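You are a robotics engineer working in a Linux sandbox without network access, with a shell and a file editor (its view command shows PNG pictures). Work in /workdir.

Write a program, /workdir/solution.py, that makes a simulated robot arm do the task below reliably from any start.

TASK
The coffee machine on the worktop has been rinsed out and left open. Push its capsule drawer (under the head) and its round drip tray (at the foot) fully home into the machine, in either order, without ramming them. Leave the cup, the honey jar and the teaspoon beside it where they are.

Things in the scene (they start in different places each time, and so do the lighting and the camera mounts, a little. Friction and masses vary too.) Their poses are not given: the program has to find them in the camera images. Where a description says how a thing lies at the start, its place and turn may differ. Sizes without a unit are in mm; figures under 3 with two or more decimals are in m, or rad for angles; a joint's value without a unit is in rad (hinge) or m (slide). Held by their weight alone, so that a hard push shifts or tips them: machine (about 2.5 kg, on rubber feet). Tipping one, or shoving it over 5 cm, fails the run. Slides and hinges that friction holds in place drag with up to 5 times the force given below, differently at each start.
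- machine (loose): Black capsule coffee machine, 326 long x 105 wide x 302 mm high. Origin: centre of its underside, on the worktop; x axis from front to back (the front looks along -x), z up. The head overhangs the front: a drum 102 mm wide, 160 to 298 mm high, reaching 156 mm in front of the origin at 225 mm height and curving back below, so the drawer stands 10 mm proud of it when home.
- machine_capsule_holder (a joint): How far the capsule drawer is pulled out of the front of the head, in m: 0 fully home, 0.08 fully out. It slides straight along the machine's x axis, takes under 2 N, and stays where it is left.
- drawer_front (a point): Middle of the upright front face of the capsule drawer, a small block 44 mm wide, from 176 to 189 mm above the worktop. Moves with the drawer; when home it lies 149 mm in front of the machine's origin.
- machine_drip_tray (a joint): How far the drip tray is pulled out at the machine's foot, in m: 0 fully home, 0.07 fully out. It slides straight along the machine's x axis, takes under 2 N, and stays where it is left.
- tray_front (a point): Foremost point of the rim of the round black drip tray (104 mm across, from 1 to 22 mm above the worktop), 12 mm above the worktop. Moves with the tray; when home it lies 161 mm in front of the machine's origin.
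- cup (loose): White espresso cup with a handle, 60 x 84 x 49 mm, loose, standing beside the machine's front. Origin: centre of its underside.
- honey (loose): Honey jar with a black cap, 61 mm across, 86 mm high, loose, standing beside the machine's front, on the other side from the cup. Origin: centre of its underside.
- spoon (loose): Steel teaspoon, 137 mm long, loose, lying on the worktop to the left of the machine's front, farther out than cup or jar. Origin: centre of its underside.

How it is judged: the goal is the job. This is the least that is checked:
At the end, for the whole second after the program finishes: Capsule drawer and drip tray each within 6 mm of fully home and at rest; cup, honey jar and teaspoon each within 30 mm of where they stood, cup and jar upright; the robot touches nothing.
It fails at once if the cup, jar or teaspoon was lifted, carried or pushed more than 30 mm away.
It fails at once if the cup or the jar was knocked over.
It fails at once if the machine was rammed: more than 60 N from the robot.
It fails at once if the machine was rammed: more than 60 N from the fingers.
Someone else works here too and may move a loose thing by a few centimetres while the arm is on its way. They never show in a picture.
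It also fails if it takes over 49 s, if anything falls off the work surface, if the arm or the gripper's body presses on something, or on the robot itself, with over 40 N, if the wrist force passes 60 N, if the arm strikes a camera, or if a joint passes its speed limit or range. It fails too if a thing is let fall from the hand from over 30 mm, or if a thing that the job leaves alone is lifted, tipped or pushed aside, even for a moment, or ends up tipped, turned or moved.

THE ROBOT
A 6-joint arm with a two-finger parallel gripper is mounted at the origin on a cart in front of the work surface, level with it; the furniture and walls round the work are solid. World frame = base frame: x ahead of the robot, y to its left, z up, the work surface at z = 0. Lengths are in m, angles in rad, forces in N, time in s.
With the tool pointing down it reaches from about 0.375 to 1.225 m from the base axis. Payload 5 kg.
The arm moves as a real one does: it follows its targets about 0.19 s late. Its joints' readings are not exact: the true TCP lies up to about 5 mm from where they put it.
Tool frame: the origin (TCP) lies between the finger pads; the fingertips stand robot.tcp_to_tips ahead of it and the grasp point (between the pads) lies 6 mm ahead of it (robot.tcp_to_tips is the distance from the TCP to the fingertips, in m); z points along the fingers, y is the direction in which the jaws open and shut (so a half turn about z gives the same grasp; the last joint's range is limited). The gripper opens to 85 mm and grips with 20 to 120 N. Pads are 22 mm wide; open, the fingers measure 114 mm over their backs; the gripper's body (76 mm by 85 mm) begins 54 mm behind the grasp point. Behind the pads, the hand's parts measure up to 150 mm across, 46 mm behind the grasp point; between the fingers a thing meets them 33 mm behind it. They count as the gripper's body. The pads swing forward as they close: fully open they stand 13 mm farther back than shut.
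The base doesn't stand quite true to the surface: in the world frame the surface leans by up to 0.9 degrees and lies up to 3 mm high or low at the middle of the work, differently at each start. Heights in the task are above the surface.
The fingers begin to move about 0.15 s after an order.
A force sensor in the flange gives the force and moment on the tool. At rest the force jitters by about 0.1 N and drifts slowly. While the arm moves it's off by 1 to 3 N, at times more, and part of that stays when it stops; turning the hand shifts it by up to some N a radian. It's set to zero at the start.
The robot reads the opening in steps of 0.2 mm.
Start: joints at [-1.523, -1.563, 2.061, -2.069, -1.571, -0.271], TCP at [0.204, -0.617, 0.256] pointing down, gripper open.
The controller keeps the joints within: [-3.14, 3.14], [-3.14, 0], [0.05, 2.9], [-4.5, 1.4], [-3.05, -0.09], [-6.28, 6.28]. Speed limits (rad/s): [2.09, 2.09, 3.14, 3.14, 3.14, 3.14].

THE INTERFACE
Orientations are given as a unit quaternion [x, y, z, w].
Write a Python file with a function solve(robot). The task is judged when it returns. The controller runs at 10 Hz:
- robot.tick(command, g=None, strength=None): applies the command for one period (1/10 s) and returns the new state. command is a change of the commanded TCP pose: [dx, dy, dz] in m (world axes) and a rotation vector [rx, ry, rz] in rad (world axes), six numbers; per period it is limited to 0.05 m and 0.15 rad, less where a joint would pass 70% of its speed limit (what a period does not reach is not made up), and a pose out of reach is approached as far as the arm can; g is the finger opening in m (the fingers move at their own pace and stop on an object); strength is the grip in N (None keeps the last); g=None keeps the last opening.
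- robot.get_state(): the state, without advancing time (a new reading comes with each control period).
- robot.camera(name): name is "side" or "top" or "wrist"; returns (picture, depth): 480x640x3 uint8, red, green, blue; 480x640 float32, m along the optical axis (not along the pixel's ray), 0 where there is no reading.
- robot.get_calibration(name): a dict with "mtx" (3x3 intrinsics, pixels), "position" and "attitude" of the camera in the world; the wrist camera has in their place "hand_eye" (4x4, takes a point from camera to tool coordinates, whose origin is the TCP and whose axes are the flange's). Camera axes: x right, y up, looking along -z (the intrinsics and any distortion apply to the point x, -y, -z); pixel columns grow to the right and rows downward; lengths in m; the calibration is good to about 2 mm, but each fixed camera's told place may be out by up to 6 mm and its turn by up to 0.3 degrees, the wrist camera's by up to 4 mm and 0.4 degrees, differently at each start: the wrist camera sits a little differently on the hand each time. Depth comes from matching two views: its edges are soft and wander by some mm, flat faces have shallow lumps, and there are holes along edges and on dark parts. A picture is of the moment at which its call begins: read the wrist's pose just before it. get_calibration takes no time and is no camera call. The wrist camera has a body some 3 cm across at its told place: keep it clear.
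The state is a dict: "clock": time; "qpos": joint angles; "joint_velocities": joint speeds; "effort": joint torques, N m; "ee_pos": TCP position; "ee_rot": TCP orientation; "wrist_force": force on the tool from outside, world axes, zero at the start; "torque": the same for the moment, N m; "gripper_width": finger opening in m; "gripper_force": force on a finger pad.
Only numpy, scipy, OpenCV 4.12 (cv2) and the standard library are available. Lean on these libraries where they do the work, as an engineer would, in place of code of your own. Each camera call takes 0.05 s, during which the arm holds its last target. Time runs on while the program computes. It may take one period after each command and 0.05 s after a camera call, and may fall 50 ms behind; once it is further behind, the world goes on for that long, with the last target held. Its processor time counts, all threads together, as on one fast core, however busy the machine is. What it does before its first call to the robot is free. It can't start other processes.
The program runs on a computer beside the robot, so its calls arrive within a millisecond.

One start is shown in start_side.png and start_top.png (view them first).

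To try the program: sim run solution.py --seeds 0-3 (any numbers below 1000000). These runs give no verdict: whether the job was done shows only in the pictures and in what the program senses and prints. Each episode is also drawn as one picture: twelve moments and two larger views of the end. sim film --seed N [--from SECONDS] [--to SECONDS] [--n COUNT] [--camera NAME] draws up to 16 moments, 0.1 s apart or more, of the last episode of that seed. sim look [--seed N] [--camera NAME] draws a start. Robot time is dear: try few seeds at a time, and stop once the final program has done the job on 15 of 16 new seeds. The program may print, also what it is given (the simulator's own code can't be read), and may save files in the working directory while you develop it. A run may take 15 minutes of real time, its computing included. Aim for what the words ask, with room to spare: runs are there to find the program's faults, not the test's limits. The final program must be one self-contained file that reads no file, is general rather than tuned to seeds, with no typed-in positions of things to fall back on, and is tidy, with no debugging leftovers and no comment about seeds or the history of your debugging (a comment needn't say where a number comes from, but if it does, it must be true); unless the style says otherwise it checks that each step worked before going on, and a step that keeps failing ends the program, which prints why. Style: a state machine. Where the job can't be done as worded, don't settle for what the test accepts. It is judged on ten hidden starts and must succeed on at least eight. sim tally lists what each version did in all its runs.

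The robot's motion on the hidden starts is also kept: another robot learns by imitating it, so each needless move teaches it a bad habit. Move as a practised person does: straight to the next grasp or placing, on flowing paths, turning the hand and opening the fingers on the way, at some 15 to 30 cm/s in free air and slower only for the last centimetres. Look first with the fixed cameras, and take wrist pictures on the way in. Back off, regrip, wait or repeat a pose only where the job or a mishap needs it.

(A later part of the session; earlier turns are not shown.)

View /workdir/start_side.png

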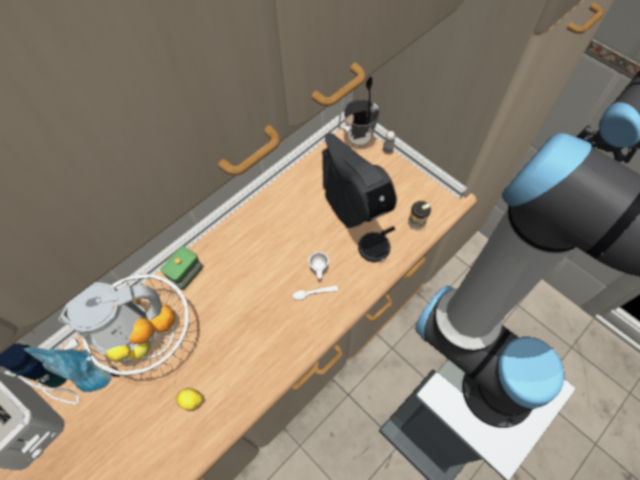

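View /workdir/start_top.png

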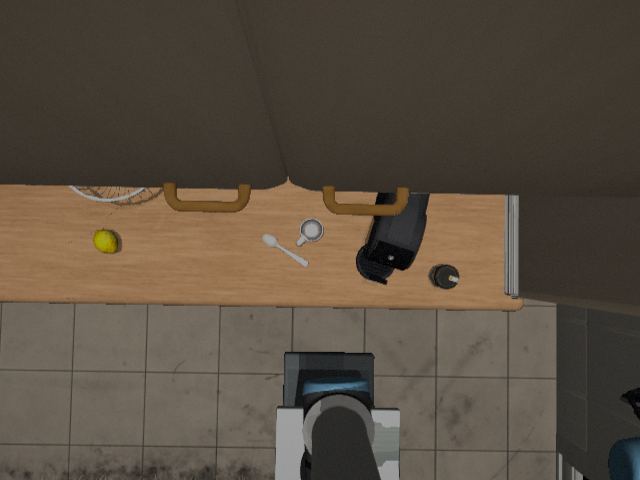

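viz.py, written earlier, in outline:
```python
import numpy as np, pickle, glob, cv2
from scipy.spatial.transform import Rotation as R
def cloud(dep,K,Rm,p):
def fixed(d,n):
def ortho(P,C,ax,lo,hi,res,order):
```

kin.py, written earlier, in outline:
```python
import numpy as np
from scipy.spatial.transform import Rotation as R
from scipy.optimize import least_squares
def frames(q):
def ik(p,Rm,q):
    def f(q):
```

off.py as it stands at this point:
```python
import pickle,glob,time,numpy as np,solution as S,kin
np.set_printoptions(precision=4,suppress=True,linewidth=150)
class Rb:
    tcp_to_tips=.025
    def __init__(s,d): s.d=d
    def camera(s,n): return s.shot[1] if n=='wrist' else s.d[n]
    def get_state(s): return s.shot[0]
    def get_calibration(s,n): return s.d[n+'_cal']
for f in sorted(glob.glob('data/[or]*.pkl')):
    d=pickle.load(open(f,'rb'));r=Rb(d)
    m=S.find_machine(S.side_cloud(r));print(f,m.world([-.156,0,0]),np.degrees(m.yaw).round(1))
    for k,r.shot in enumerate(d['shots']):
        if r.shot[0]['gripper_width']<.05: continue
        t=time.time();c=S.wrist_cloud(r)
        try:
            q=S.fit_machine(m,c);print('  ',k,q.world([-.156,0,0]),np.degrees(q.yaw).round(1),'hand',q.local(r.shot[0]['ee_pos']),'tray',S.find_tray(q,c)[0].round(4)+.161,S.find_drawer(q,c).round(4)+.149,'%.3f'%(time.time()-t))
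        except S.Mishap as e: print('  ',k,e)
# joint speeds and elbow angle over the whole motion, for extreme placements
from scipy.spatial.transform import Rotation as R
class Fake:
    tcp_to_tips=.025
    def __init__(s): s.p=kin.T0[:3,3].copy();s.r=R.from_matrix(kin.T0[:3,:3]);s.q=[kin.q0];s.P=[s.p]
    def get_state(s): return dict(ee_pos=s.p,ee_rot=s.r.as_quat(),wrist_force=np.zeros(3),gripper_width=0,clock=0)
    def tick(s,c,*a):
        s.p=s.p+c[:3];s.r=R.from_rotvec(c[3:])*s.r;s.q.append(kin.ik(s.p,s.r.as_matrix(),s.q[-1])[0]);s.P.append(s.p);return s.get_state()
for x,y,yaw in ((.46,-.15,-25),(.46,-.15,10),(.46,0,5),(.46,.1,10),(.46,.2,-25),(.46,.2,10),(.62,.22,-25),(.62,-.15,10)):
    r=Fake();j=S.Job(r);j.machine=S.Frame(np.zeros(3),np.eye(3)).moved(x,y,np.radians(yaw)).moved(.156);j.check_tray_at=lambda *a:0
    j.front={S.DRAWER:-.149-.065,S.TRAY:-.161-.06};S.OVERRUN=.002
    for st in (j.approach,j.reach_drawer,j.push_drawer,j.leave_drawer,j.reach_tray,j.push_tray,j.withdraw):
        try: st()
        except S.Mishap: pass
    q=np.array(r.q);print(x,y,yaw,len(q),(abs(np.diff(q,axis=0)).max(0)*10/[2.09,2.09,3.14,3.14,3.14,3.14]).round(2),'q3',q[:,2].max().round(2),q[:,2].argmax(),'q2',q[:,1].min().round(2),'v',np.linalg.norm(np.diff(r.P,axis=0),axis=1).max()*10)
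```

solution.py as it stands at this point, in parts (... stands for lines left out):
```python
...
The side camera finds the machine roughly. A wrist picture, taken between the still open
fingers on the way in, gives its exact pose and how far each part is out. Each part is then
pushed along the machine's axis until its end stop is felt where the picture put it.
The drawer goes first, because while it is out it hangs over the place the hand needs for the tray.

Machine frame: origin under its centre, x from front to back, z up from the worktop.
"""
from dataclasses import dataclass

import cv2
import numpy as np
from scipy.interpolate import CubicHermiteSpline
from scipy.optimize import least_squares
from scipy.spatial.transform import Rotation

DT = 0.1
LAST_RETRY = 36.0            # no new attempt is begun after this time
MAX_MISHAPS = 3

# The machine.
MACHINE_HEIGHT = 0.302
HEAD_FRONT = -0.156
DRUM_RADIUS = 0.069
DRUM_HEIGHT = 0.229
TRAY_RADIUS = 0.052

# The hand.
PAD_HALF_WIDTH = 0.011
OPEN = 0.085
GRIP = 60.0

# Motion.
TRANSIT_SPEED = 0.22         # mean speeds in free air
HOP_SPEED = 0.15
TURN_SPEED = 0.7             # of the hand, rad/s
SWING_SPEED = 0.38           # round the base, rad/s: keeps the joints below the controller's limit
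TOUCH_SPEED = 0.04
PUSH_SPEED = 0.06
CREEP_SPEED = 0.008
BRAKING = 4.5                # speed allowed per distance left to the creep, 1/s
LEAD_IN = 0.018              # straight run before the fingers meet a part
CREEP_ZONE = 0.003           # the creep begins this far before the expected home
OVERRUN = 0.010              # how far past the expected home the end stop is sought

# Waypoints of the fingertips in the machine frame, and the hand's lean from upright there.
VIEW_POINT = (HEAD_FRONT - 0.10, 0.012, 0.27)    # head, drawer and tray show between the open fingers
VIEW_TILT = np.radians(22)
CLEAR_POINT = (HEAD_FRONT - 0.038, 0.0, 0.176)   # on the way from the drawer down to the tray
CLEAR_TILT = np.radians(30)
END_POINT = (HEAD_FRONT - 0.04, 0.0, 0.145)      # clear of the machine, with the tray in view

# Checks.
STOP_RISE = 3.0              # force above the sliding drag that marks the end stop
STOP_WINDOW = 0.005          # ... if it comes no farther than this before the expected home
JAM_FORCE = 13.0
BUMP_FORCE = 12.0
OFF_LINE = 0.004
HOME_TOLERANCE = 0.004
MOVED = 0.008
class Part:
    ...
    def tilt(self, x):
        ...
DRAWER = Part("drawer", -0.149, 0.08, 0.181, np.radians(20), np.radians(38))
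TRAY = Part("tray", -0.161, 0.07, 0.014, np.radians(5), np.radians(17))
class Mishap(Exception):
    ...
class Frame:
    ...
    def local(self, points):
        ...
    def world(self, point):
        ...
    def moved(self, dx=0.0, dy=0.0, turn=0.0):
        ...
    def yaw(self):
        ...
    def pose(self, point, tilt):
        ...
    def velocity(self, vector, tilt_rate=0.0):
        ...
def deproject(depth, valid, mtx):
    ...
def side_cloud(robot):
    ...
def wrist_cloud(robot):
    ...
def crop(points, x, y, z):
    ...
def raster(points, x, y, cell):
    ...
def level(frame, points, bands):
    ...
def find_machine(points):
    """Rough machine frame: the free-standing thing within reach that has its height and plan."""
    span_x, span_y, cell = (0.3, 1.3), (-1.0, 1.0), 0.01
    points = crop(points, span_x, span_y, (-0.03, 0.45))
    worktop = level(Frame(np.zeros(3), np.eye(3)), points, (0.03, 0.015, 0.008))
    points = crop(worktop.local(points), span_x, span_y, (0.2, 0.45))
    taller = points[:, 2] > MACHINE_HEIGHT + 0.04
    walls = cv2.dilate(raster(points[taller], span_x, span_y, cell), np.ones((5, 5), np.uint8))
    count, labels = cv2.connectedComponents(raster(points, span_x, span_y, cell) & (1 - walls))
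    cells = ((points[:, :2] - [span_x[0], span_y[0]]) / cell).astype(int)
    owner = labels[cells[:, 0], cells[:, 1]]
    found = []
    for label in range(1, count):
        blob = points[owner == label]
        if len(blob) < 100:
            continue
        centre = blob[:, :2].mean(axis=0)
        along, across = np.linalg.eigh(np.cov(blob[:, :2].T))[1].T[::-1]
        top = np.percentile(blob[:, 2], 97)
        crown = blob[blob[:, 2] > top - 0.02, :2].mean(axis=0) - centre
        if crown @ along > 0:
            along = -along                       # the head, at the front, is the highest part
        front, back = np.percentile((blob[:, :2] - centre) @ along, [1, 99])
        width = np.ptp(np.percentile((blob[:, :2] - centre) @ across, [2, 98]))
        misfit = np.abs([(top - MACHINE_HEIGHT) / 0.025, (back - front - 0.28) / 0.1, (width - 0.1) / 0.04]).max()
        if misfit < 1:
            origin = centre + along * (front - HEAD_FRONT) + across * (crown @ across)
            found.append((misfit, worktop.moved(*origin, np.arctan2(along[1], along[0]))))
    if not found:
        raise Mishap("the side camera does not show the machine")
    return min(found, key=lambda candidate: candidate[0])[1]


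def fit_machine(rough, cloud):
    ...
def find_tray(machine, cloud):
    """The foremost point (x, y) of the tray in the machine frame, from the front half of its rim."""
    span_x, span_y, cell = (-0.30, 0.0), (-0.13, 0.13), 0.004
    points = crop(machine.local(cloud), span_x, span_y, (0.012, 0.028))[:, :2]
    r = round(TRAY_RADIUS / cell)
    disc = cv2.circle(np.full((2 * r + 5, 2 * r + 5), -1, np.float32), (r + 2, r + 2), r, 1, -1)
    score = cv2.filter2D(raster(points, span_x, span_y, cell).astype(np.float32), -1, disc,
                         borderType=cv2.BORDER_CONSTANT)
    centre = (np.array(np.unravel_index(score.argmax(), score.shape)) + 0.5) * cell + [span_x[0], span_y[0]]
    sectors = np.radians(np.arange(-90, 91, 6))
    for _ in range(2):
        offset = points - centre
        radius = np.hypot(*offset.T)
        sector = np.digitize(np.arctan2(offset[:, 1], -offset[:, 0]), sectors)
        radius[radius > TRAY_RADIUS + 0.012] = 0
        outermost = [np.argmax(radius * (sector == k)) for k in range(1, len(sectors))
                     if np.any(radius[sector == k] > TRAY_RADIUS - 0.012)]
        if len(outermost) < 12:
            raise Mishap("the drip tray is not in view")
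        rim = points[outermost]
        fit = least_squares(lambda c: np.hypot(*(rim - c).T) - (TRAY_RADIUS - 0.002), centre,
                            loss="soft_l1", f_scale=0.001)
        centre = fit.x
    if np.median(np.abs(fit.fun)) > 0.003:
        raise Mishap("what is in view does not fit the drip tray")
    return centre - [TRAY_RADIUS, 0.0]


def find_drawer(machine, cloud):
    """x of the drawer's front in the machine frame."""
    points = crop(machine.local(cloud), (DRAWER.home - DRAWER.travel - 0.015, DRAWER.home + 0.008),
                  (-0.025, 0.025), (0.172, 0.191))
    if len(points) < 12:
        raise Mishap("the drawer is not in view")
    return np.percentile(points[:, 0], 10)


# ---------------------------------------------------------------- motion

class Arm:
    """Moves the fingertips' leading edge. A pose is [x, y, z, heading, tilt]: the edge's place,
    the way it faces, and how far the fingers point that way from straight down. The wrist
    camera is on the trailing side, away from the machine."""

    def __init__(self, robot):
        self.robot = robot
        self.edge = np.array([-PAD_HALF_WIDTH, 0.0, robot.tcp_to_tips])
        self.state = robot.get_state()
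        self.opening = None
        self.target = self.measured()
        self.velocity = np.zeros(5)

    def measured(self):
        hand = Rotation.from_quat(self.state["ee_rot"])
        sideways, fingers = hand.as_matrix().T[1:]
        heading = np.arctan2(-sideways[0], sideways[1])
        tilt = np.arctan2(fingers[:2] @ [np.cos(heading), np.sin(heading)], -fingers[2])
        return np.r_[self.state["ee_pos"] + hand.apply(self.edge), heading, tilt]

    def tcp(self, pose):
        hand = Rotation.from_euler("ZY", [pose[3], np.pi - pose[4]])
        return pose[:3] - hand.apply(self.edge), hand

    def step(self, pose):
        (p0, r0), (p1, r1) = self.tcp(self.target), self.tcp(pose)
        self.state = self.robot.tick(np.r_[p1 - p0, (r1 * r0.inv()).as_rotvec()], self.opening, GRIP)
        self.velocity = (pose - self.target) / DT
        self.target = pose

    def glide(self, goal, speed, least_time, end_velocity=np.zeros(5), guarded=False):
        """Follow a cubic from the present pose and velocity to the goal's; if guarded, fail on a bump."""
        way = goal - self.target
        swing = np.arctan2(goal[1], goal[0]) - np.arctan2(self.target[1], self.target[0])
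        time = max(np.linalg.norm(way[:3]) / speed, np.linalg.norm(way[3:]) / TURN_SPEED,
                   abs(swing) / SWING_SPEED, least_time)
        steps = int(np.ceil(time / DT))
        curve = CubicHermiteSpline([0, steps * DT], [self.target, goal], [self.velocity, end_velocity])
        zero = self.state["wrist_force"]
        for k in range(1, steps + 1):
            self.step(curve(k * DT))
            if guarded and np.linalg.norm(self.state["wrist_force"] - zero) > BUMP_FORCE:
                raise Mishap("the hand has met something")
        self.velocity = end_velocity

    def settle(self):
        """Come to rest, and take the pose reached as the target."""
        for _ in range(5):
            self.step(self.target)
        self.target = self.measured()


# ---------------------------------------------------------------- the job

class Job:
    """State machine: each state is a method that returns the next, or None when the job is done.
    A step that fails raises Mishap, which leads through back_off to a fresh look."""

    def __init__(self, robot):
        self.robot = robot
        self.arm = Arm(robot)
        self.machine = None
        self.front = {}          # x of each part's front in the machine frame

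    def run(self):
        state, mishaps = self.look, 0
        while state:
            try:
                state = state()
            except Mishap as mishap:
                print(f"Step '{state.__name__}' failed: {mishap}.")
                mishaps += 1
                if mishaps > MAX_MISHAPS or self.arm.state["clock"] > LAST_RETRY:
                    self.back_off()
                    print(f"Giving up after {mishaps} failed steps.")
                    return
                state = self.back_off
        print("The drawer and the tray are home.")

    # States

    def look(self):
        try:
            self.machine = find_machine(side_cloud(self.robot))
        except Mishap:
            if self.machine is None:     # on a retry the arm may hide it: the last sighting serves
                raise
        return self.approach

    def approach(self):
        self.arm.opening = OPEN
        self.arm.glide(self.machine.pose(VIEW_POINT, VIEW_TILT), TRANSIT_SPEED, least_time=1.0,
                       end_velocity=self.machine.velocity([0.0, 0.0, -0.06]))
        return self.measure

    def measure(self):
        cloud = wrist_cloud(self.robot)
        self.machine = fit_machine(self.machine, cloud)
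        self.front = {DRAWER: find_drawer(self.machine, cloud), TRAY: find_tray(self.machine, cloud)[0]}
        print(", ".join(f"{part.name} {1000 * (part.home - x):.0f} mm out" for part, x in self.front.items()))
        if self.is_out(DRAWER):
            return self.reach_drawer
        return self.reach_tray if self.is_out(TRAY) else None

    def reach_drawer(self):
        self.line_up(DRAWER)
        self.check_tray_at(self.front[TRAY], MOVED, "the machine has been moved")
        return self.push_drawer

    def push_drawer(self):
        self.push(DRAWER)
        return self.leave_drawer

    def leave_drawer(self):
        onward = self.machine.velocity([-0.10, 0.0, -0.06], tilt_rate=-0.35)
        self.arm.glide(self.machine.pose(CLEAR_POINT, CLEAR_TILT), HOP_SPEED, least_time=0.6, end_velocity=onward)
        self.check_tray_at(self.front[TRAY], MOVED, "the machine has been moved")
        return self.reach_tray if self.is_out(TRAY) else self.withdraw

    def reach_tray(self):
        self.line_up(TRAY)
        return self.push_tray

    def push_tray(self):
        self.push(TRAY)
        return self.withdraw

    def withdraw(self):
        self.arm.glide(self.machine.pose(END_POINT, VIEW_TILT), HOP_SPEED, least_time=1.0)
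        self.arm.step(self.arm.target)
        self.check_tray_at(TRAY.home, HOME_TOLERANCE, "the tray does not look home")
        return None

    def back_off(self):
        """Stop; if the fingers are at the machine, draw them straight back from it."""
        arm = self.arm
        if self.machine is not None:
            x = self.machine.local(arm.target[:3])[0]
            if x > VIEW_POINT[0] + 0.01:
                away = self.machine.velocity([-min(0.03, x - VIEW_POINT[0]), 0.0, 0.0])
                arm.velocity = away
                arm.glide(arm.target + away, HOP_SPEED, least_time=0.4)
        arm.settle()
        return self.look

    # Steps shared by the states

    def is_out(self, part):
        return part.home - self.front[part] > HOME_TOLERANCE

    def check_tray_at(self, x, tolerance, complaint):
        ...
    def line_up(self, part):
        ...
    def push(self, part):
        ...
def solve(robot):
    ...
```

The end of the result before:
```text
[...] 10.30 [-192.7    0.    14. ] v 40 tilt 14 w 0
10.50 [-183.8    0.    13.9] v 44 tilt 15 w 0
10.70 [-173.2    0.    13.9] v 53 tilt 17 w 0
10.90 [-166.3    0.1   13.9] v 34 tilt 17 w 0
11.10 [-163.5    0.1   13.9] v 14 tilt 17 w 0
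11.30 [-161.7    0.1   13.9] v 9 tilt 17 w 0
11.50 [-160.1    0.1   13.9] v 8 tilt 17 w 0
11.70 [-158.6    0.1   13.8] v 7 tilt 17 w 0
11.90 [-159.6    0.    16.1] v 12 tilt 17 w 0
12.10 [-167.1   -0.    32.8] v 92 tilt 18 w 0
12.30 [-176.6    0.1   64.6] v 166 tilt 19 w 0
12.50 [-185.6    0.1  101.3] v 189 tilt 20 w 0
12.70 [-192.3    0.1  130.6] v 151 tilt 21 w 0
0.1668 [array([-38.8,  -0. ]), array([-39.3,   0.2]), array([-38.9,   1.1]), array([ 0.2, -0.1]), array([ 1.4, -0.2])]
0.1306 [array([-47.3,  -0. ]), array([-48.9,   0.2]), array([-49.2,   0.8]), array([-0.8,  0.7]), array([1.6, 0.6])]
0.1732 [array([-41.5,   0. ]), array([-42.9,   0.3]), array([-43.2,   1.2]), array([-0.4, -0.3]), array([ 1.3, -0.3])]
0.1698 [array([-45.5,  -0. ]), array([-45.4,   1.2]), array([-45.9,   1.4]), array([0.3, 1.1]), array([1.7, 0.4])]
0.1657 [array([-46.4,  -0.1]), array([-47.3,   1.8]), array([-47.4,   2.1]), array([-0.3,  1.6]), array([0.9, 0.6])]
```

```bash
cd /workdir; python3 - <<'E'
s=open('solution.py').read()
def rep(a,b):
    global s
    assert s.count(a)==1,a
    s=s.replace(a,b)
rep("HEAD_FRONT = -0.156\n","HEAD_FRONT = -0.1585         # as the depth camera shows it\n")
rep("TRAY_RADIUS = 0.052\n","TRAY_RADIUS = 0.050          # as the depth camera shows it\n")
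rep("- (TRAY_RADIUS - 0.002), centre,\n                            loss","- TRAY_RADIUS, centre, loss")
rep("(HEAD_FRONT - 0.10, 0.012, 0.27)    #","(HEAD_FRONT - 0.10, 0.0, 0.27)      #")
rep("CREEP_ZONE = 0.003 ","CREEP_ZONE = 0.004 ")
rep("OVERRUN = 0.010","OVERRUN = 0.008")
open('solution.py','w').write(s)
E
sed -i 's/-.156/HEAD_FRONT/g; s/\[156,0,0\]/[158.5,0,0]/' tail.txt
cat > inj.txt <<'E'

_fm=find_machine; _n=[0]; _meas=Job.measure
def find_machine(p):
    m=_fm(p); _n[0]+=1
    if _n[0]==1:
        k=int(abs(m.origin[1])*1e5)%4
        off=[(.04,0,.1),(-.02,.035,-.1),(0,-.045,.1),(.03,.03,-.12)][CASE%4]; print('side error',off); m=m.moved(HEAD_FRONT).moved(*off).moved(-HEAD_FRONT)
    return m
_k=[0]
def _measure(self):
    r=_meas(self); _k[0]+=1
    if _k[0]==1 and CASE>=2:
        off=[(-.02,.02),(0,-.03)][CASE-2]; print('late error',off); self.machine=self.machine.moved(*off)
    return r
Job.measure=_measure
E
for c in 0 1 2 3; do (cat solution.py; echo "CASE=$c"; cat inj.txt tail.txt) > inj$c.py; sim run inj$c.py --seeds $((11+c)) ; done
```

```text
seed 11: stopped at 1.60 s: the arm or the gripper's body pressed on something with over 40 N (arm wrist2 on tall_unit_c1) (1.6 s)
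  peaks (forces smoothed over 0.04 s; joint_speed as a share of its limit): {'wrist_N': 5.66, 'joint_speed': 0.24}
  printed:
    side error (0.04, 0, 0.1)
    log 0.1356 qmax 2.09
seed 11 drawn, picture: /workdir/pics/film_21_11.png
1 run
seed 12: ran (16.4 s)
  peaks (forces smoothed over 0.04 s; joint_speed as a share of its limit): {'wrist_N': 14.81, 'joint_speed': 0.52}
  printed:
    side error (-0.02, 0.035, -0.1)
    drawer 37 mm out, tray 52 mm out
    drawer: end stop felt +3.8 mm from where it was expected, after a drag of 1.7 N
    tray: end stop felt +3.3 mm from where it was expected, after a drag of 3.0 N
    The drawer and the tray are home.
    done at 14.0 front [0.522 0.224 0.002] yaw 4.2
    AUDIT drawer -0 mm out, tray -1 mm out
    machine moved [ 1.  -0.7 -0.4]
    log 0.1479 qmax 2.64
seed 12 drawn, picture: /workdir/pics/film_22_12.png
1 run
seed 13: ran (17.65 s)
  peaks (forces smoothed over 0.04 s; joint_speed as a share of its limit): {'wrist_N': 16.19, 'joint_speed': 0.44}
  printed:
    side error (0, -0.045, 0.1)
    drawer 54 mm out, tray 28 mm out
    late error (-0.02, 0.02)
    Step 'reach_drawer' failed: the machine has been moved.
    drawer 53 mm out, tray 28 mm out
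    drawer: end stop felt +1.8 mm from where it was expected, after a drag of 2.8 N
    tray: end stop felt +1.9 mm from where it was expected, after a drag of 0.5 N
    The drawer and the tray are home.
    done at 15.2 front [0.488 0.116 0.002] yaw -8.2
    AUDIT drawer -0 mm out, tray -0 mm out
    machine moved [ 20.1 -19.1   0. ]
    log 0.1763 qmax 2.72
seed 13 drawn, picture: /workdir/pics/film_23_13.png
1 run
seed 14: ran (17.75 s)
  peaks (forces smoothed over 0.04 s; joint_speed as a share of its limit): {'wrist_N': 15.96, 'joint_speed': 0.39}
  printed:
    side error (0.03, 0.03, -0.12)
    drawer 58 mm out, tray 44 mm out
    late error (0, -0.03)
    Step 'reach_drawer' failed: the machine has been moved.
    drawer 59 mm out, tray 44 mm out
    drawer: end stop felt +0.2 mm from where it was expected, after a drag of 2.2 N
    tray: end stop felt +0.9 mm from where it was expected, after a drag of 4.4 N
    The drawer and the tray are home.
    done at 15.3 front [0.609 0.017 0.   ] yaw 19.1
    AUDIT drawer -0 mm out, tray -0 mm out
    machine moved [ 1.4 28.6 -0.3]
    log 0.1618 qmax 2.59
seed 14 drawn, picture: /workdir/pics/film_24_14.png
1 run
```

View /workdir/pics/film_21_11.png

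```bash
cd /workdir; cat > v7.py <<'E'
from viz import *
import kin,solution as S
np.set_printoptions(precision=3,suppress=True,linewidth=170)
d=pickle.load(open('data/r_0.1356.pkl','rb'))
P=fixed(d,'side')[d['side'][1]>0];m=S.find_machine(P[::4]);print(m.world([-.158,0,0]),np.degrees(m.yaw))
for s in d['states'][::2]+d['states'][-1:]:
    F=kin.frames(s['qpos']);print(s['clock'],s['ee_pos'],'w1',F[2][:3,3],'w2',F[3][:3,3],'w3',F[4][:3,3])
Q=P[(P[:,2]>.3)&(P[:,2]<.8)]
cv2.imwrite('a.png',ortho(Q,jet(Q[:,2],.3,.8),(0,1),(-.6,-1.2),(1.1,.6),.002,Q[:,2]))
for f in sorted(glob.glob('data/r_*')):
    d=pickle.load(open(f,'rb'));P=fixed(d,'side')[d['side'][1]>0];Q=S.crop(P,(.38,.7),(-.6,-.35),(.35,.6))
    W=np.array([kin.frames(s['qpos'])[4][:3,3] for s in d['states']])
    print(f,np.percentile(Q[:,0],2),np.percentile(Q[:,1],90),np.hypot(W[:,0]-.44,W[:,1]+.45).min())
E
python3 v7.py
```

View /workdir/a.png

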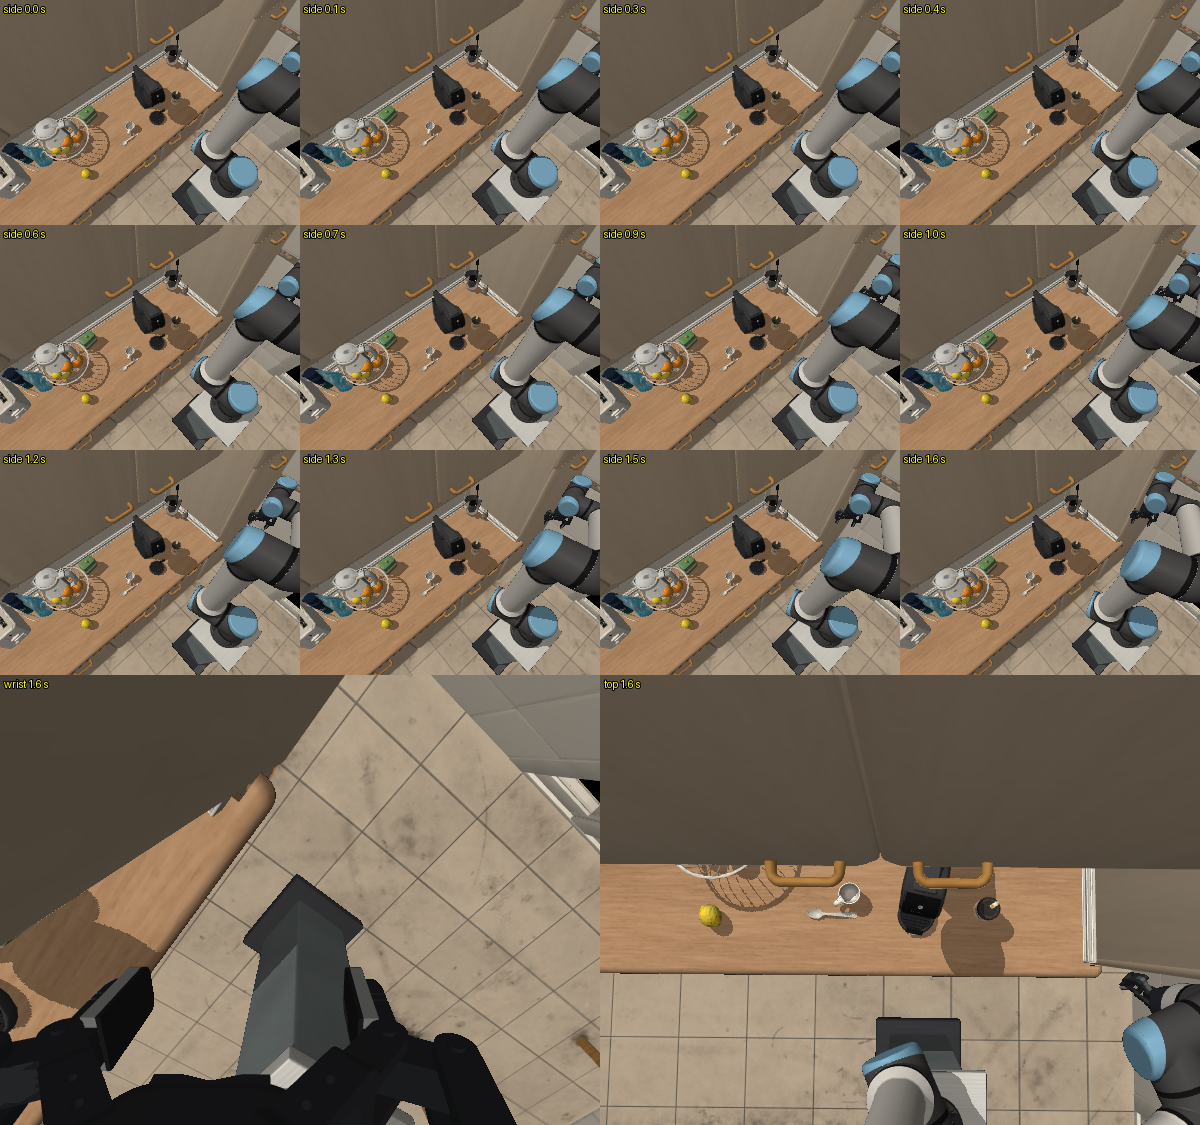

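```text
[0.576 0.049 0.001] -14.55168380621822
0.15 [ 0.204 -0.617  0.256] w1 [ 0.024 -0.506  0.52 ] w2 [ 0.198 -0.498  0.52 ] w3 [ 0.204 -0.617  0.52 ]
0.35 [ 0.206 -0.615  0.257] w1 [ 0.027 -0.505  0.521] w2 [ 0.2   -0.496  0.521] w3 [ 0.207 -0.615  0.521]
0.55 [ 0.216 -0.605  0.259] w1 [ 0.035 -0.5    0.524] w2 [ 0.209 -0.488  0.524] w3 [ 0.217 -0.607  0.523]
0.75 [ 0.234 -0.588  0.262] w1 [ 0.05  -0.491  0.528] w2 [ 0.223 -0.473  0.528] w3 [ 0.236 -0.593  0.526]
0.95 [ 0.258 -0.564  0.266] w1 [ 0.072 -0.479  0.534] w2 [ 0.244 -0.453  0.534] w3 [ 0.262 -0.572  0.53 ]
1.15 [ 0.289 -0.533  0.271] w1 [ 0.1   -0.465  0.541] w2 [ 0.27  -0.429  0.541] w3 [ 0.295 -0.546  0.535]
1.35 [ 0.324 -0.498  0.277] w1 [ 0.134 -0.45   0.549] w2 [ 0.301 -0.4    0.549] w3 [ 0.335 -0.515  0.54 ]
1.55 [ 0.364 -0.458  0.283] w1 [ 0.174 -0.433  0.557] w2 [ 0.335 -0.369  0.557] w3 [ 0.38  -0.479  0.546]
1.55 [ 0.364 -0.458  0.283] w1 [ 0.174 -0.433  0.557] w2 [ 0.335 -0.369  0.557] w3 [ 0.38  -0.479  0.546]
data/r_0.1306.pkl 0.4402151288417089 -0.44827383267962206 0.18635855737552778
data/r_0.1356.pkl 0.44968094429523686 -0.44221235121076885 0.0669333464971522
data/r_0.1382.pkl 0.44142641400896576 -0.4478879652853795 0.19509308121032354
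data/r_0.1479.pkl 0.43909247768009513 -0.4385081759509282 0.19808624564797336
data/r_0.1549.pkl 0.44581754251222405 -0.4426288954720305 0.19625693037553693
data/r_0.1618.pkl 0.4439653626771007 -0.4379280312300286 0.14695989060454406
data/r_0.1657.pkl 0.448483781109559 -0.44470940562809363 0.17976437188969702
data/r_0.1668.pkl 0.4416934884569218 -0.44899860271741737 0.17168774995785832
data/r_0.1698.pkl 0.4496738979657169 -0.4349444558480378 0.15728961093980137
data/r_0.1719.pkl 0.44570924492890884 -0.4475625471410163 0.16348062639665353
data/r_0.1732.pkl 0.44485232379838213 -0.4578902870346305 0.1848595820729371
data/r_0.1763.pkl 0.4424232535248559 -0.448669111668693 0.1897852222946349
```

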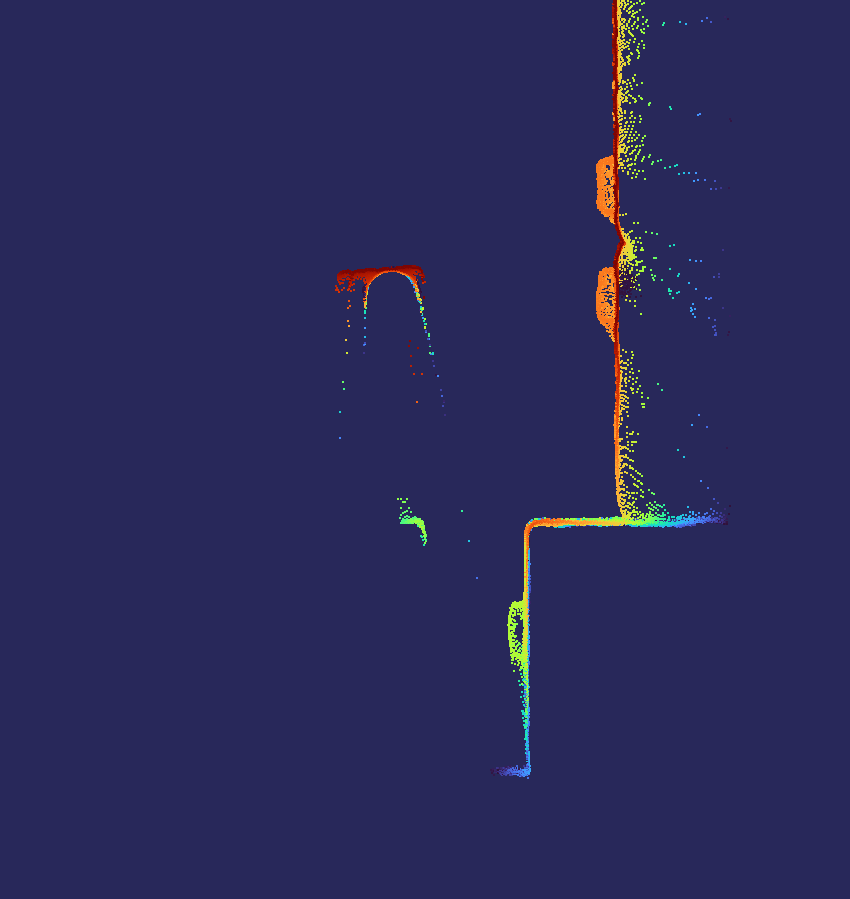

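```bash
cd /workdir; cat > v8.py <<'E'
from viz import *
import solution as S
np.set_printoptions(precision=3,suppress=True,linewidth=170)
class Rb:
    def __init__(s,d): s.d=d
    def camera(s,n): return s.d[n]
    def get_calibration(s,n): return s.d[n+'_cal']
o=[]
for f in sorted(glob.glob('data/r_*')):
    d=pickle.load(open(f,'rb'));P=S.side_cloud(Rb(d));m=S.find_machine(P);print(f,m.world([-.158,0,0]),np.degrees(m.yaw).round(1))
    Q=S.crop(P,(.3,1.1),(-.3,.4),(.2,.45));im=ortho(Q,jet(Q[:,2],.2,.4),(0,1),(.4,-.25),(1.05,.35),.0015,Q[:,2]);cv2.putText(im,f,(5,20),0,.6,(255,255,255));o.append(im)
cv2.imwrite('a.png',np.vstack([np.hstack(o[i:i+4]) for i in (0,4,8)]))
E
python3 v8.py
```

View /workdir/a.png

```text
data/r_0.1306.pkl [0.524 0.1   0.002] -8.7
data/r_0.1356.pkl [0.754 0.019 0.003] 173.0
data/r_0.1382.pkl [ 0.48  -0.066 -0.007] -14.4
data/r_0.1479.pkl [ 0.525  0.239 -0.   ] 4.2
data/r_0.1549.pkl [0.491 0.122 0.008] -12.5
data/r_0.1618.pkl [0.598 0.063 0.005] 17.6
data/r_0.1657.pkl [ 0.538  0.087 -0.004] -12.1
data/r_0.1668.pkl [0.591 0.172 0.007] -21.7
data/r_0.1698.pkl [ 0.59   0.059 -0.005] -0.1
data/r_0.1719.pkl [0.59  0.114 0.001] -6.5
data/r_0.1732.pkl [ 0.525  0.081 -0.004] -16.1
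data/r_0.1763.pkl [0.505 0.101 0.002] -9.8
```

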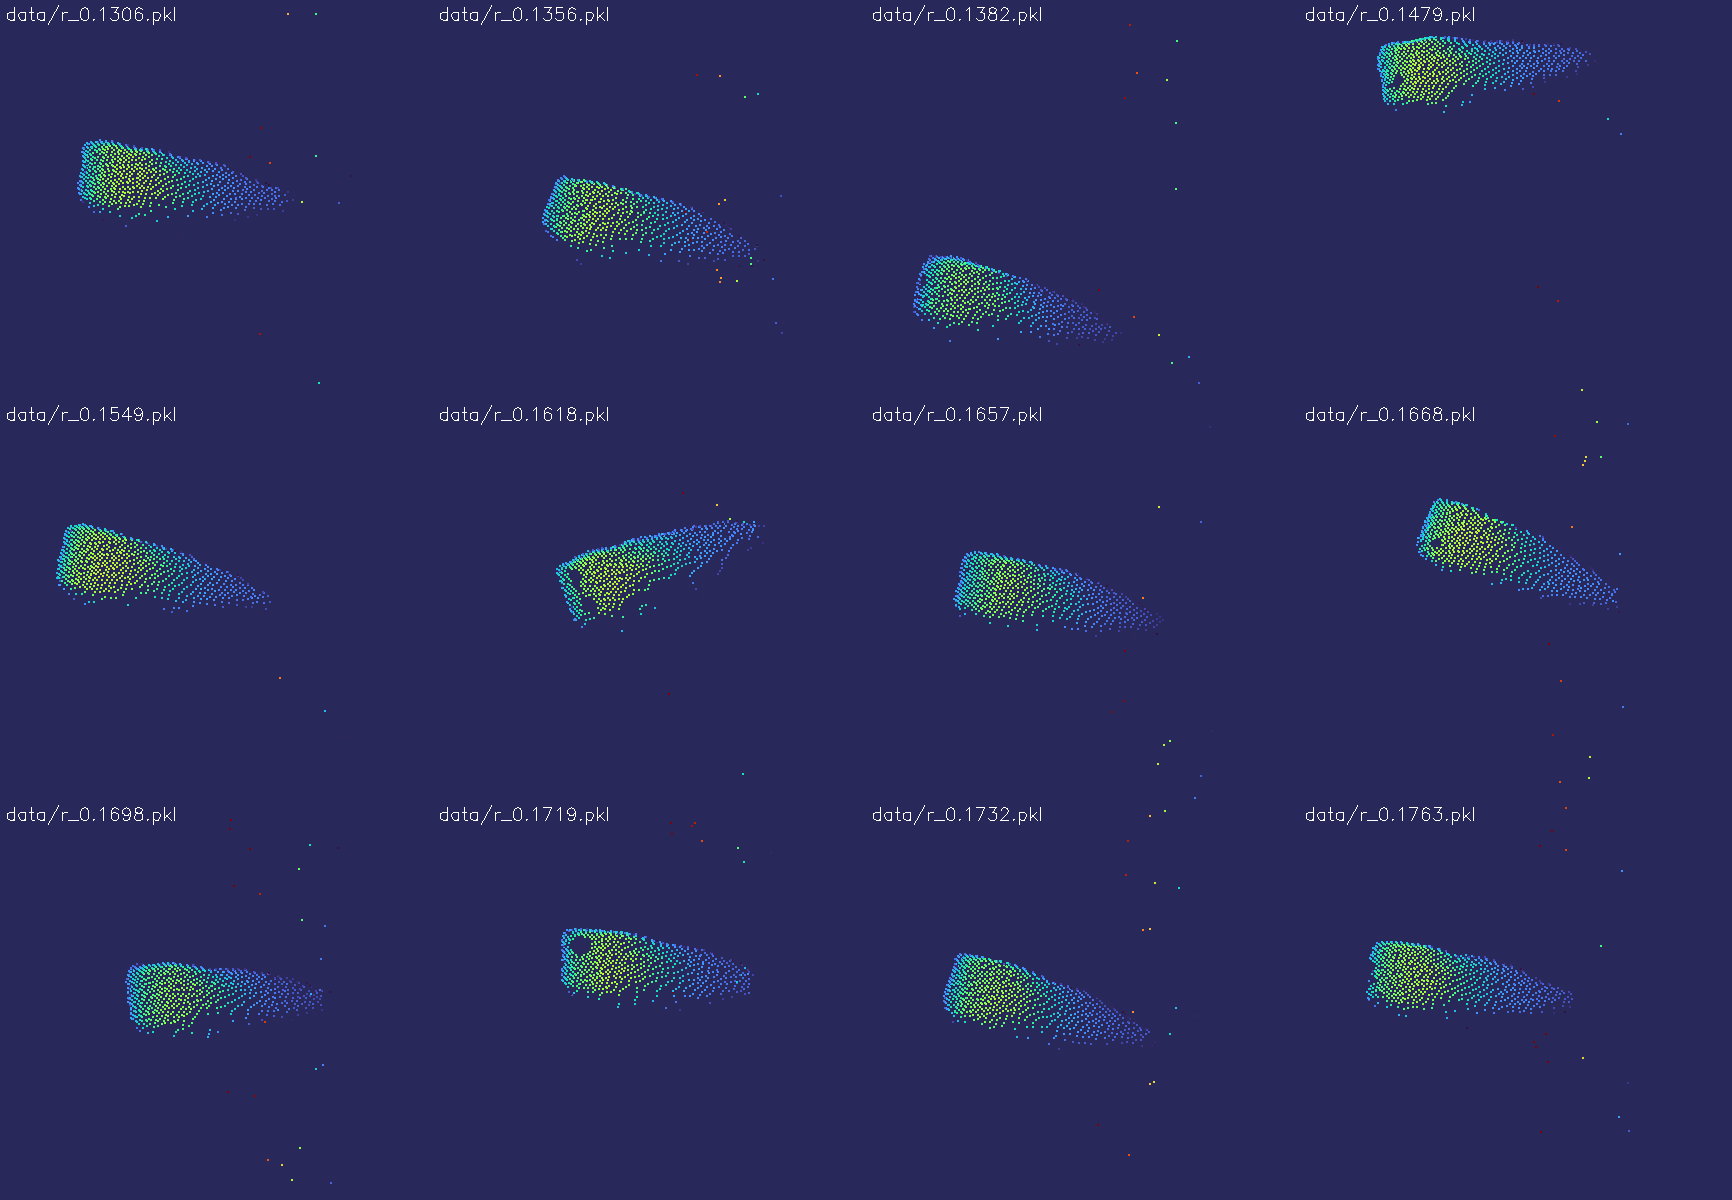

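```bash
cd /workdir; python3 - <<'E'
s=open('solution.py').read()
def rep(a,b):
    global s
    assert s.count(a)==1,a
    s=s.replace(a,b)
rep("from scipy.spatial.transform","from scipy.spatial import cKDTree\nfrom scipy.spatial.transform")
rep('''    taller = points''','''    neighbours = cKDTree(points).query_ball_point(points, 0.015, return_length=True)
    points = points[neighbours >= 5]             # edges leave stray points in mid-air
    taller = points''')
a=s.index("        top = np.percentile(blob");b=s.index("    if not found:")
s=s[:a]+'''        along = along * np.sign(along @ centre)  # its front faces the robot
        x, y = ((blob[:, :2] - centre) @ np.c_[along, across]).T
        front, back = np.percentile(x, [1, 99])
        top = np.percentile(blob[:, 2], 97)
        crown = blob[:, 2] > top - 0.02
        misfit = np.abs([(top - MACHINE_HEIGHT) / 0.025,
                         (back - front - 0.27) / 0.1,
                         (np.ptp(np.percentile(y, [2, 98])) - 0.1) / 0.04,
                         (x[crown].mean() - front - DRUM_RADIUS) / 0.035]).max()
        if misfit < 1:
            origin = centre + along * (front - HEAD_FRONT) + across * y[crown].mean()
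            found.append((misfit, worktop.moved(*origin, np.arctan2(along[1], along[0]))))
'''+s[b:]
open('solution.py','w').write(s)
E
cat > v9.py <<'E'
import pickle,glob,time,numpy as np
src=open('solution.py').read().replace("        if misfit < 1:\n","        if misfit < 1:\n            MF.append(misfit)\n")
import types,sys;S=types.ModuleType('S');sys.modules['S']=S;S.MF=[];exec(src,S.__dict__)
np.set_printoptions(precision=3,suppress=True,linewidth=170)
class Rb:
    def camera(s,n): return None,s.dep
    def get_calibration(s,n): return s.cal
for f in sorted(glob.glob('data/*.pkl')):
    d=pickle.load(open(f,'rb'))
    for key in ('side','side2'):
        if key not in d: continue
        o=[];S.MF.clear();t=time.time()
        for a in (0,1):
            for b in (0,1):
                r=Rb();r.dep=d[key][1][a:,b:];r.cal=dict(d['side_cal']);r.cal['mtx']=r.cal['mtx']-[[0,0,b],[0,0,a],[0,0,0]]
                m=S.find_machine(S.side_cloud(r));o.append([*m.world([-.158,0,0])[:2],np.degrees(m.yaw)])
        print(f,key,np.mean(o,0),np.ptp(o,axis=0),len(S.MF),round(max(S.MF),2),'%.3f'%((time.time()-t)/4))
E
OMP_NUM_THREADS=1 python3 v9.py
sed -i 's/for x,y,yaw in .*/for x,y,yaw in ((.47,-.1,22),(.47,0,22),(.47,.1,22),(.47,.25,22),(.47,.25,-22),(.62,-.12,-22),(.62,-.12,22),(.62,.25,22),(.62,.25,-22)):/; s/for f in sorted(glob.glob(.data.\[or\].*/for f in []:/' off.py
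cat >> off.py <<'E'
    F=[kin.frames(a) for a in q];print('     corner',min(np.hypot(*(f[k][:2,3]-[.44,-.44])) for f in F for k in (3,4,5)).round(3),'w1 radius/z',min((np.hypot(*f[2][:2,3]).round(3),f[2][2,3].round(3)) for f in F if f[2][2,3]<.33),'to shoulder',min(np.linalg.norm(f[2][:3,3]-[0,0,.18]) for f in F).round(3))
E
OMP_NUM_THREADS=1 python3 off.py
```

```text
data/g0_862.pkl side [  0.48   -0.066 -14.461] [0.001 0.001 0.37 ] 4 0.33 0.016
data/g1_863.pkl side [0.572 0.001 3.963] [0.001 0.001 0.139] 4 0.49 0.016
data/g2_865.pkl side [  0.559   0.064 -15.007] [0.    0.001 0.36 ] 4 0.36 0.014
data/g3_864.pkl side [ 0.59   0.115 -7.168] [0.    0.001 0.188] 4 0.34 0.015
data/g4_903.pkl side [  0.591   0.172 -21.484] [0.001 0.001 0.478] 4 0.43 0.015
data/g5_900.pkl side [  0.521   0.078 -11.782] [0.    0.001 0.223] 4 0.4 0.016
data/o_0.521_0.079.pkl side [  0.521   0.078 -11.741] [0.001 0.001 0.417] 4 0.41 0.014
data/o_0.521_0.079.pkl side2 [  0.519   0.077 -11.526] [0.    0.001 0.197] 4 0.42 0.014
data/o_0.554_0.064.pkl side [  0.559   0.064 -15.   ] [0.001 0.    0.446] 4 0.36 0.014
data/o_0.554_0.064.pkl side2 [  0.558   0.062 -13.981] [0.001 0.001 0.57 ] 4 0.36 0.013
data/o_0.589_0.168.pkl side [  0.591   0.172 -21.578] [0.001 0.001 0.344] 4 0.43 0.016
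data/o_0.589_0.168.pkl side2 [  0.591   0.171 -21.651] [0.001 0.001 0.277] 4 0.46 0.016
data/r_0.1306.pkl side [ 0.524  0.1   -8.597] [0.001 0.001 0.543] 4 0.34 0.016
data/r_0.1356.pkl side [  0.574   0.046 -11.947] [0.001 0.001 0.361] 4 0.35 0.017
data/r_0.1382.pkl side [  0.48   -0.066 -14.461] [0.001 0.001 0.37 ] 4 0.33 0.016
data/r_0.1479.pkl side [0.524 0.24  4.06 ] [0.001 0.002 0.414] 4 0.38 0.015
data/r_0.1549.pkl side [  0.49    0.123 -12.698] [0.001 0.001 0.352] 4 0.31 0.016
data/r_0.1618.pkl side [ 0.598  0.064 17.42 ] [0.001 0.001 0.212] 4 0.42 0.015
data/r_0.1657.pkl side [  0.538   0.086 -11.932] [0.001 0.002 0.587] 4 0.38 0.017
data/r_0.1668.pkl side [  0.591   0.172 -21.484] [0.001 0.001 0.478] 4 0.43 0.015
data/r_0.1698.pkl side [ 0.59   0.06  -0.713] [0.001 0.001 0.464] 4 0.34 0.014
data/r_0.1719.pkl side [ 0.59   0.115 -7.168] [0.    0.001 0.188] 4 0.34 0.014
data/r_0.1732.pkl side [  0.525   0.081 -15.69 ] [0.001 0.001 0.318] 4 0.29 0.015
data/r_0.1763.pkl side [  0.505   0.102 -10.158] [0.001 0.001 0.367] 4 0.37 0.017
data/s_0.483_-0.069.pkl side [  0.48   -0.066 -14.325] [0.    0.001 0.336] 4 0.33 0.016
data/s_0.483_-0.069.pkl side2 [  0.48   -0.064 -15.887] [0.001 0.001 0.371] 4 0.38 0.016
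data/s_0.570_-0.002.pkl side [0.572 0.    3.906] [0.    0.001 0.225] 4 0.49 0.016
data/s_0.570_-0.002.pkl side2 [ 0.572 -0.003  4.694] [0.    0.001 0.191] 4 0.47 0.016
data/s_0.593_0.117.pkl side [ 0.589  0.115 -7.296] [0.    0.001 0.317] 4 0.34 0.016
data/s_0.593_0.117.pkl side2 [ 0.589  0.116 -7.203] [0.    0.001 0.334] 4 0.35 0.015
0.47 -0.1 22 113 [0.13 0.35 0.08 0.27 0.15 0.34] q3 2.73 75 q2 -2.31 v 0.31053968730035125
     corner 0.173 w1 radius/z (np.float64(0.199), np.float64(0.327)) to shoulder 0.245
0.47 0 22 120 [0.17 0.4  0.07 0.29 0.14 0.29] q3 2.78 81 q2 -2.45 v 0.2869473323994671
     corner 0.182 w1 radius/z (np.float64(0.164), np.float64(0.322)) to shoulder 0.216
0.47 0.1 22 127 [0.26 0.41 0.07 0.27 0.12 0.32] q3 2.79 87 q2 -2.5 v 0.2726066404958723
     corner 0.189 w1 radius/z (np.float64(0.153), np.float64(0.328)) to shoulder 0.212
0.47 0.25 22 136 [0.41 0.33 0.06 0.21 0.07 0.41] q3 2.72 71 q2 -2.5 v 0.26734926683576066
     corner 0.196 w1 radius/z (np.float64(0.211), np.float64(0.321)) to shoulder 0.25
0.47 0.25 -22 140 [0.66 0.25 0.06 0.26 0.16 0.63] q3 2.59 102 q2 -2.59 v 0.27379260902453245
     corner 0.205 w1 radius/z (np.float64(0.292), np.float64(0.327)) to shoulder 0.324
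0.62 -0.12 -22 122 [0.3  0.24 0.07 0.17 0.1  0.49] q3 2.55 56 q2 -2.07 v 0.2837114121800765
     corner 0.126 w1 radius/z (np.float64(0.315), np.float64(0.328)) to shoulder 0.348
0.62 -0.12 22 115 [0.19 0.23 0.06 0.14 0.14 0.38] q3 2.49 50 q2 -1.93 v 0.3138212691362832
     corner 0.092 w1 radius/z (np.float64(0.359), np.float64(0.322)) to shoulder 0.384
0.62 0.25 22 133 [0.33 0.23 0.05 0.17 0.07 0.38] q3 2.5 67 q2 -2.16 v 0.2988999746183627
     corner 0.152 w1 radius/z (np.float64(0.359), np.float64(0.322)) to shoulder 0.378
0.62 0.25 -22 136 [0.47 0.2  0.06 0.19 0.13 0.53] q3 2.43 31 q2 -2.26 v 0.3080575631002071
     corner 0.167 w1 radius/z (np.float64(0.418), np.float64(0.325)) to shoulder 0.414
```

```bash
cd /workdir; python3 - <<'E'
s=open('solution.py').read()
def rep(a,b):
    global s
    assert s.count(a)==1,a
    s=s.replace(a,b)
a=s.index("def find_machine");b=s.index("    cells = ((points")
s=s[:a]+'''def survey(cloud):
    """From the side camera's cloud: the rough machine frame, and the places (x, y) of walls."""
    cloud = crop(cloud, WORK_X, WORK_Y, (-0.03, 0.45))
    worktop = level(Frame(np.zeros(3), np.eye(3)), cloud, (0.03, 0.015, 0.008))
    points = crop(worktop.local(cloud), WORK_X, WORK_Y, (0.2, 0.45))
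    neighbours = cKDTree(points).query_ball_point(points, 0.015, return_length=True)
    points = points[neighbours >= 5]             # edges leave stray points in mid-air
    walls = points[points[:, 2] > MACHINE_HEIGHT + 0.04, :2]
    return find_machine(worktop, points, walls), walls


def find_machine(worktop, points, walls):
    """Rough machine frame: the free-standing tall thing that has its height and plan."""
    cell = 0.01
    by_wall = cv2.dilate(raster(walls, WORK_X, WORK_Y, cell), np.ones((5, 5), np.uint8))
    count, labels = cv2.connectedComponents(raster(points, WORK_X, WORK_Y, cell) & (1 - by_wall))
'''+s[b:]
rep("cells = ((points[:, :2] - [span_x[0], span_y[0]]) / cell)","cells = ((points[:, :2] - [WORK_X[0], WORK_Y[0]]) / cell)")
rep("# The machine.\n","WORK_X, WORK_Y = (0.3, 1.3), (-1.0, 1.0)     # the arm's reach in front of its cart\n\n# The machine.\n")
rep("BRAKING = ","WALL_CLEARANCE = 0.16        # kept between the fingertips and the walls in transit\nBRAKING = ")
rep('''class Arm:''','''def bow_past(walls, start, goal):
    """The least sideways bow (see Arm.glide) that keeps the way from start to goal clear of the walls."""
    way = goal[:2] - start[:2]
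    if len(walls) == 0 or np.linalg.norm(way) < WALL_CLEARANCE:
        return np.zeros(5)
    tree = cKDTree(walls)
    s = np.linspace(0, 1, 30)[:, None]
    left = np.array([-way[1], way[0]]) / np.linalg.norm(way)
    bows = [size * left for size in sorted(np.linspace(-0.12, 0.12, 25), key=abs)]
    best = max(bows, key=lambda bow: min(tree.query(start[:2] + s * way + 4 * s * (1 - s) * bow)[0].min(),
                                         WALL_CLEARANCE))
    return np.r_[best, 0.0, 0.0, 0.0]


class Arm:''')
rep('''end_velocity=np.zeros(5), guarded=False):
        """Follow a cubic from the present pose and velocity to the goal's; if guarded, fail on a bump."""''','''end_velocity=np.zeros(5), bow=0.0, guarded=False):
        """Follow a cubic from the present pose and velocity to the goal's, displaced by bow at
        its middle. If guarded, fail on a bump."""''')
rep('''            self.step(curve(k * DT))
''','''            s = (k / steps) ** 2 * (3 - 2 * k / steps)
            self.step(curve(k * DT) + 4 * s * (1 - s) * bow)
''')
a=s.index("    def look(self)");b=s.index("        return self.measure")
s=s[:a]+'''    def look(self):
        self.machine, self.walls = survey(side_cloud(self.robot))
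        return self.approach

    def look_again(self):
        """The arm may now hide the machine from the side camera; then the last sighting serves."""
        with suppress(Mishap):
            self.machine, _ = survey(side_cloud(self.robot))
        return self.approach

    def approach(self):
        view = self.machine.pose(VIEW_POINT, VIEW_TILT)
        self.arm.opening = OPEN
        self.arm.glide(view, TRANSIT_SPEED, least_time=1.0, end_velocity=self.machine.velocity([0.0, 0.0, -0.06]),
                       bow=bow_past(self.walls, self.arm.target, view))
'''+s[b:]
a=s.index("        if self.machine is not None:\n            x =");b=s.index("    # Steps shared")
s=s[:a]+'''        if self.machine is None:
            return self.look
        depth = self.machine.local(arm.target[:3])[0] - VIEW_POINT[0]
        if depth > 0.01:
            away = self.machine.velocity([-min(0.03, depth), 0.0, 0.0])
            arm.velocity = away
            arm.glide(arm.target + away, HOP_SPEED, least_time=0.4)
        arm.settle()
        return self.look_again

'''+s[b:]
rep("        self.machine = None\n","        self.machine = None\n        self.walls = None\n")
rep("from dataclasses","from contextlib import suppress\nfrom dataclasses")
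open('solution.py','w').write(s)
E
sed -i 's/S.find_machine(S.side_cloud(r))/S.survey(S.side_cloud(r))[0]/' v9.py; OMP_NUM_THREADS=1 python3 v9.py | awk '{print $(NF-2),$(NF-1),$NF}' | sort | sed -n '1p;$p'
sed -i "s/for x,y,yaw in .*/WALLS=S.survey(S.side_cloud(Rb(pickle.load(open('data\/r_0.1356.pkl','rb')))))[1];print(len(WALLS),WALLS.min(0),WALLS.max(0))\nfor x,y,yaw in ((.47,-.19,22),(.47,0,22),(.47,.25,-22),(.55,.05,0),(.62,-.08,-22),(.62,-.19,22),(.62,.25,22),(.62,.3,-22)):/; s/j.check_tray_at=/j.walls=WALLS;t=time.time();print(S.bow_past(WALLS,j.arm.target,j.machine.pose(S.VIEW_POINT,0)),time.time()-t);j.check_tray_at=/" off.py; OMP_NUM_THREADS=1 python3 off.py
python3 - <<'E'
import pickle,glob,numpy as np,solution as S
class Rb:
    def __init__(s,d): s.d=d
    def camera(s,n): return s.d[n]
    def get_calibration(s,n): return s.d[n+'_cal']
for f in sorted(glob.glob('data/r_*')):
    w=S.survey(S.side_cloud(Rb(pickle.load(open(f,'rb')))))[1];print(len(w),w.min(0).round(2),w.max(0).round(2),np.hypot(*(w-[.44,-.445]).T).min().round(3))
E
```

```text
4 0.29 0.018
4 0.49 0.018
1317 [ 0.4185 -0.9526] [ 0.83   -0.4357]
[-0.  0.  0.  0.  0.] 0.00128173828125
0.47 -0.19 22 112 [0.12 0.29 0.08 0.24 0.14 0.34] q3 2.65 74 q2 -2.14 v 0.26896158995882374
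     corner 0.163 w1 radius/z (np.float64(0.257), np.float64(0.317)) to shoulder 0.29
[-0.  0.  0.  0.  0.] 0.0012974739074707031
0.47 0 22 120 [0.17 0.4  0.07 0.29 0.14 0.29] q3 2.78 81 q2 -2.45 v 0.2869473323994671
     corner 0.182 w1 radius/z (np.float64(0.164), np.float64(0.322)) to shoulder 0.216
[-0.  0.  0.  0.  0.] 0.0011870861053466797
0.47 0.25 -22 140 [0.66 0.25 0.06 0.26 0.16 0.63] q3 2.59 102 q2 -2.59 v 0.27379260902453245
     corner 0.205 w1 radius/z (np.float64(0.292), np.float64(0.327)) to shoulder 0.324
[-0.  0.  0.  0.  0.] 0.0012617111206054688
0.55 0.05 0 125 [0.34 0.31 0.06 0.2  0.08 0.44] q3 2.69 60 q2 -2.32 v 0.2940315973612232
     corner 0.167 w1 radius/z (np.float64(0.233), np.float64(0.321)) to shoulder 0.268
[-0.0173  0.01    0.      0.      0.    ] 0.0013747215270996094
0.62 -0.08 -22 122 [0.35 0.24 0.07 0.19 0.11 0.52] q3 2.55 56 q2 -2.13 v 0.2995382004895403
     corner 0.152 w1 radius/z (np.float64(0.313), np.float64(0.328)) to shoulder 0.345
[-0.0531  0.0456  0.      0.      0.    ] 0.001580953598022461
0.62 -0.19 22 112 [0.22 0.21 0.05 0.17 0.14 0.43] q3 2.43 71 q2 -1.91 v 0.3177898426930418
     corner 0.134 w1 radius/z (np.float64(0.389), np.float64(0.324)) to shoulder 0.415
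[-0.  0.  0.  0.  0.] 0.0014257431030273438
0.62 0.25 22 133 [0.33 0.23 0.05 0.17 0.07 0.38] q3 2.5 67 q2 -2.16 v 0.2988999746183627
     corner 0.152 w1 radius/z (np.float64(0.359), np.float64(0.322)) to shoulder 0.378
[-0.  0.  0.  0.  0.] 0.0014057159423828125
0.62 0.3 -22 138 [0.48 0.21 0.07 0.2  0.13 0.54] q3 2.43 31 q2 -2.28 v 0.3100772710275388
     corner 0.171 w1 radius/z (np.float64(0.448), np.float64(0.327)) to shoulder 0.415
1381 [ 0.4  -0.96] [ 0.81 -0.44] 0.013
1317 [ 0.42 -0.95] [ 0.83 -0.44] 0.021
1617 [ 0.31 -0.96] [ 0.81 -0.43] 0.008
1155 [ 0.4  -0.96] [ 0.81 -0.44] 0.011
1275 [ 0.4  -0.95] [ 0.81 -0.43] 0.009
1331 [ 0.34 -0.95] [ 0.81 -0.43] 0.012
1416 [ 0.35 -0.96] [ 0.81 -0.43] 0.011
1349 [ 0.37 -0.95] [ 0.8  -0.43] 0.009
1250 [ 0.43 -0.94] [ 0.81 -0.43] 0.01
1524 [ 0.3  -0.96] [ 0.8  -0.44] 0.012
1362 [ 0.34 -0.98] [ 0.8  -0.45] 0.023
1344 [ 0.39 -0.96] [ 0.79 -0.43] 0.007
```

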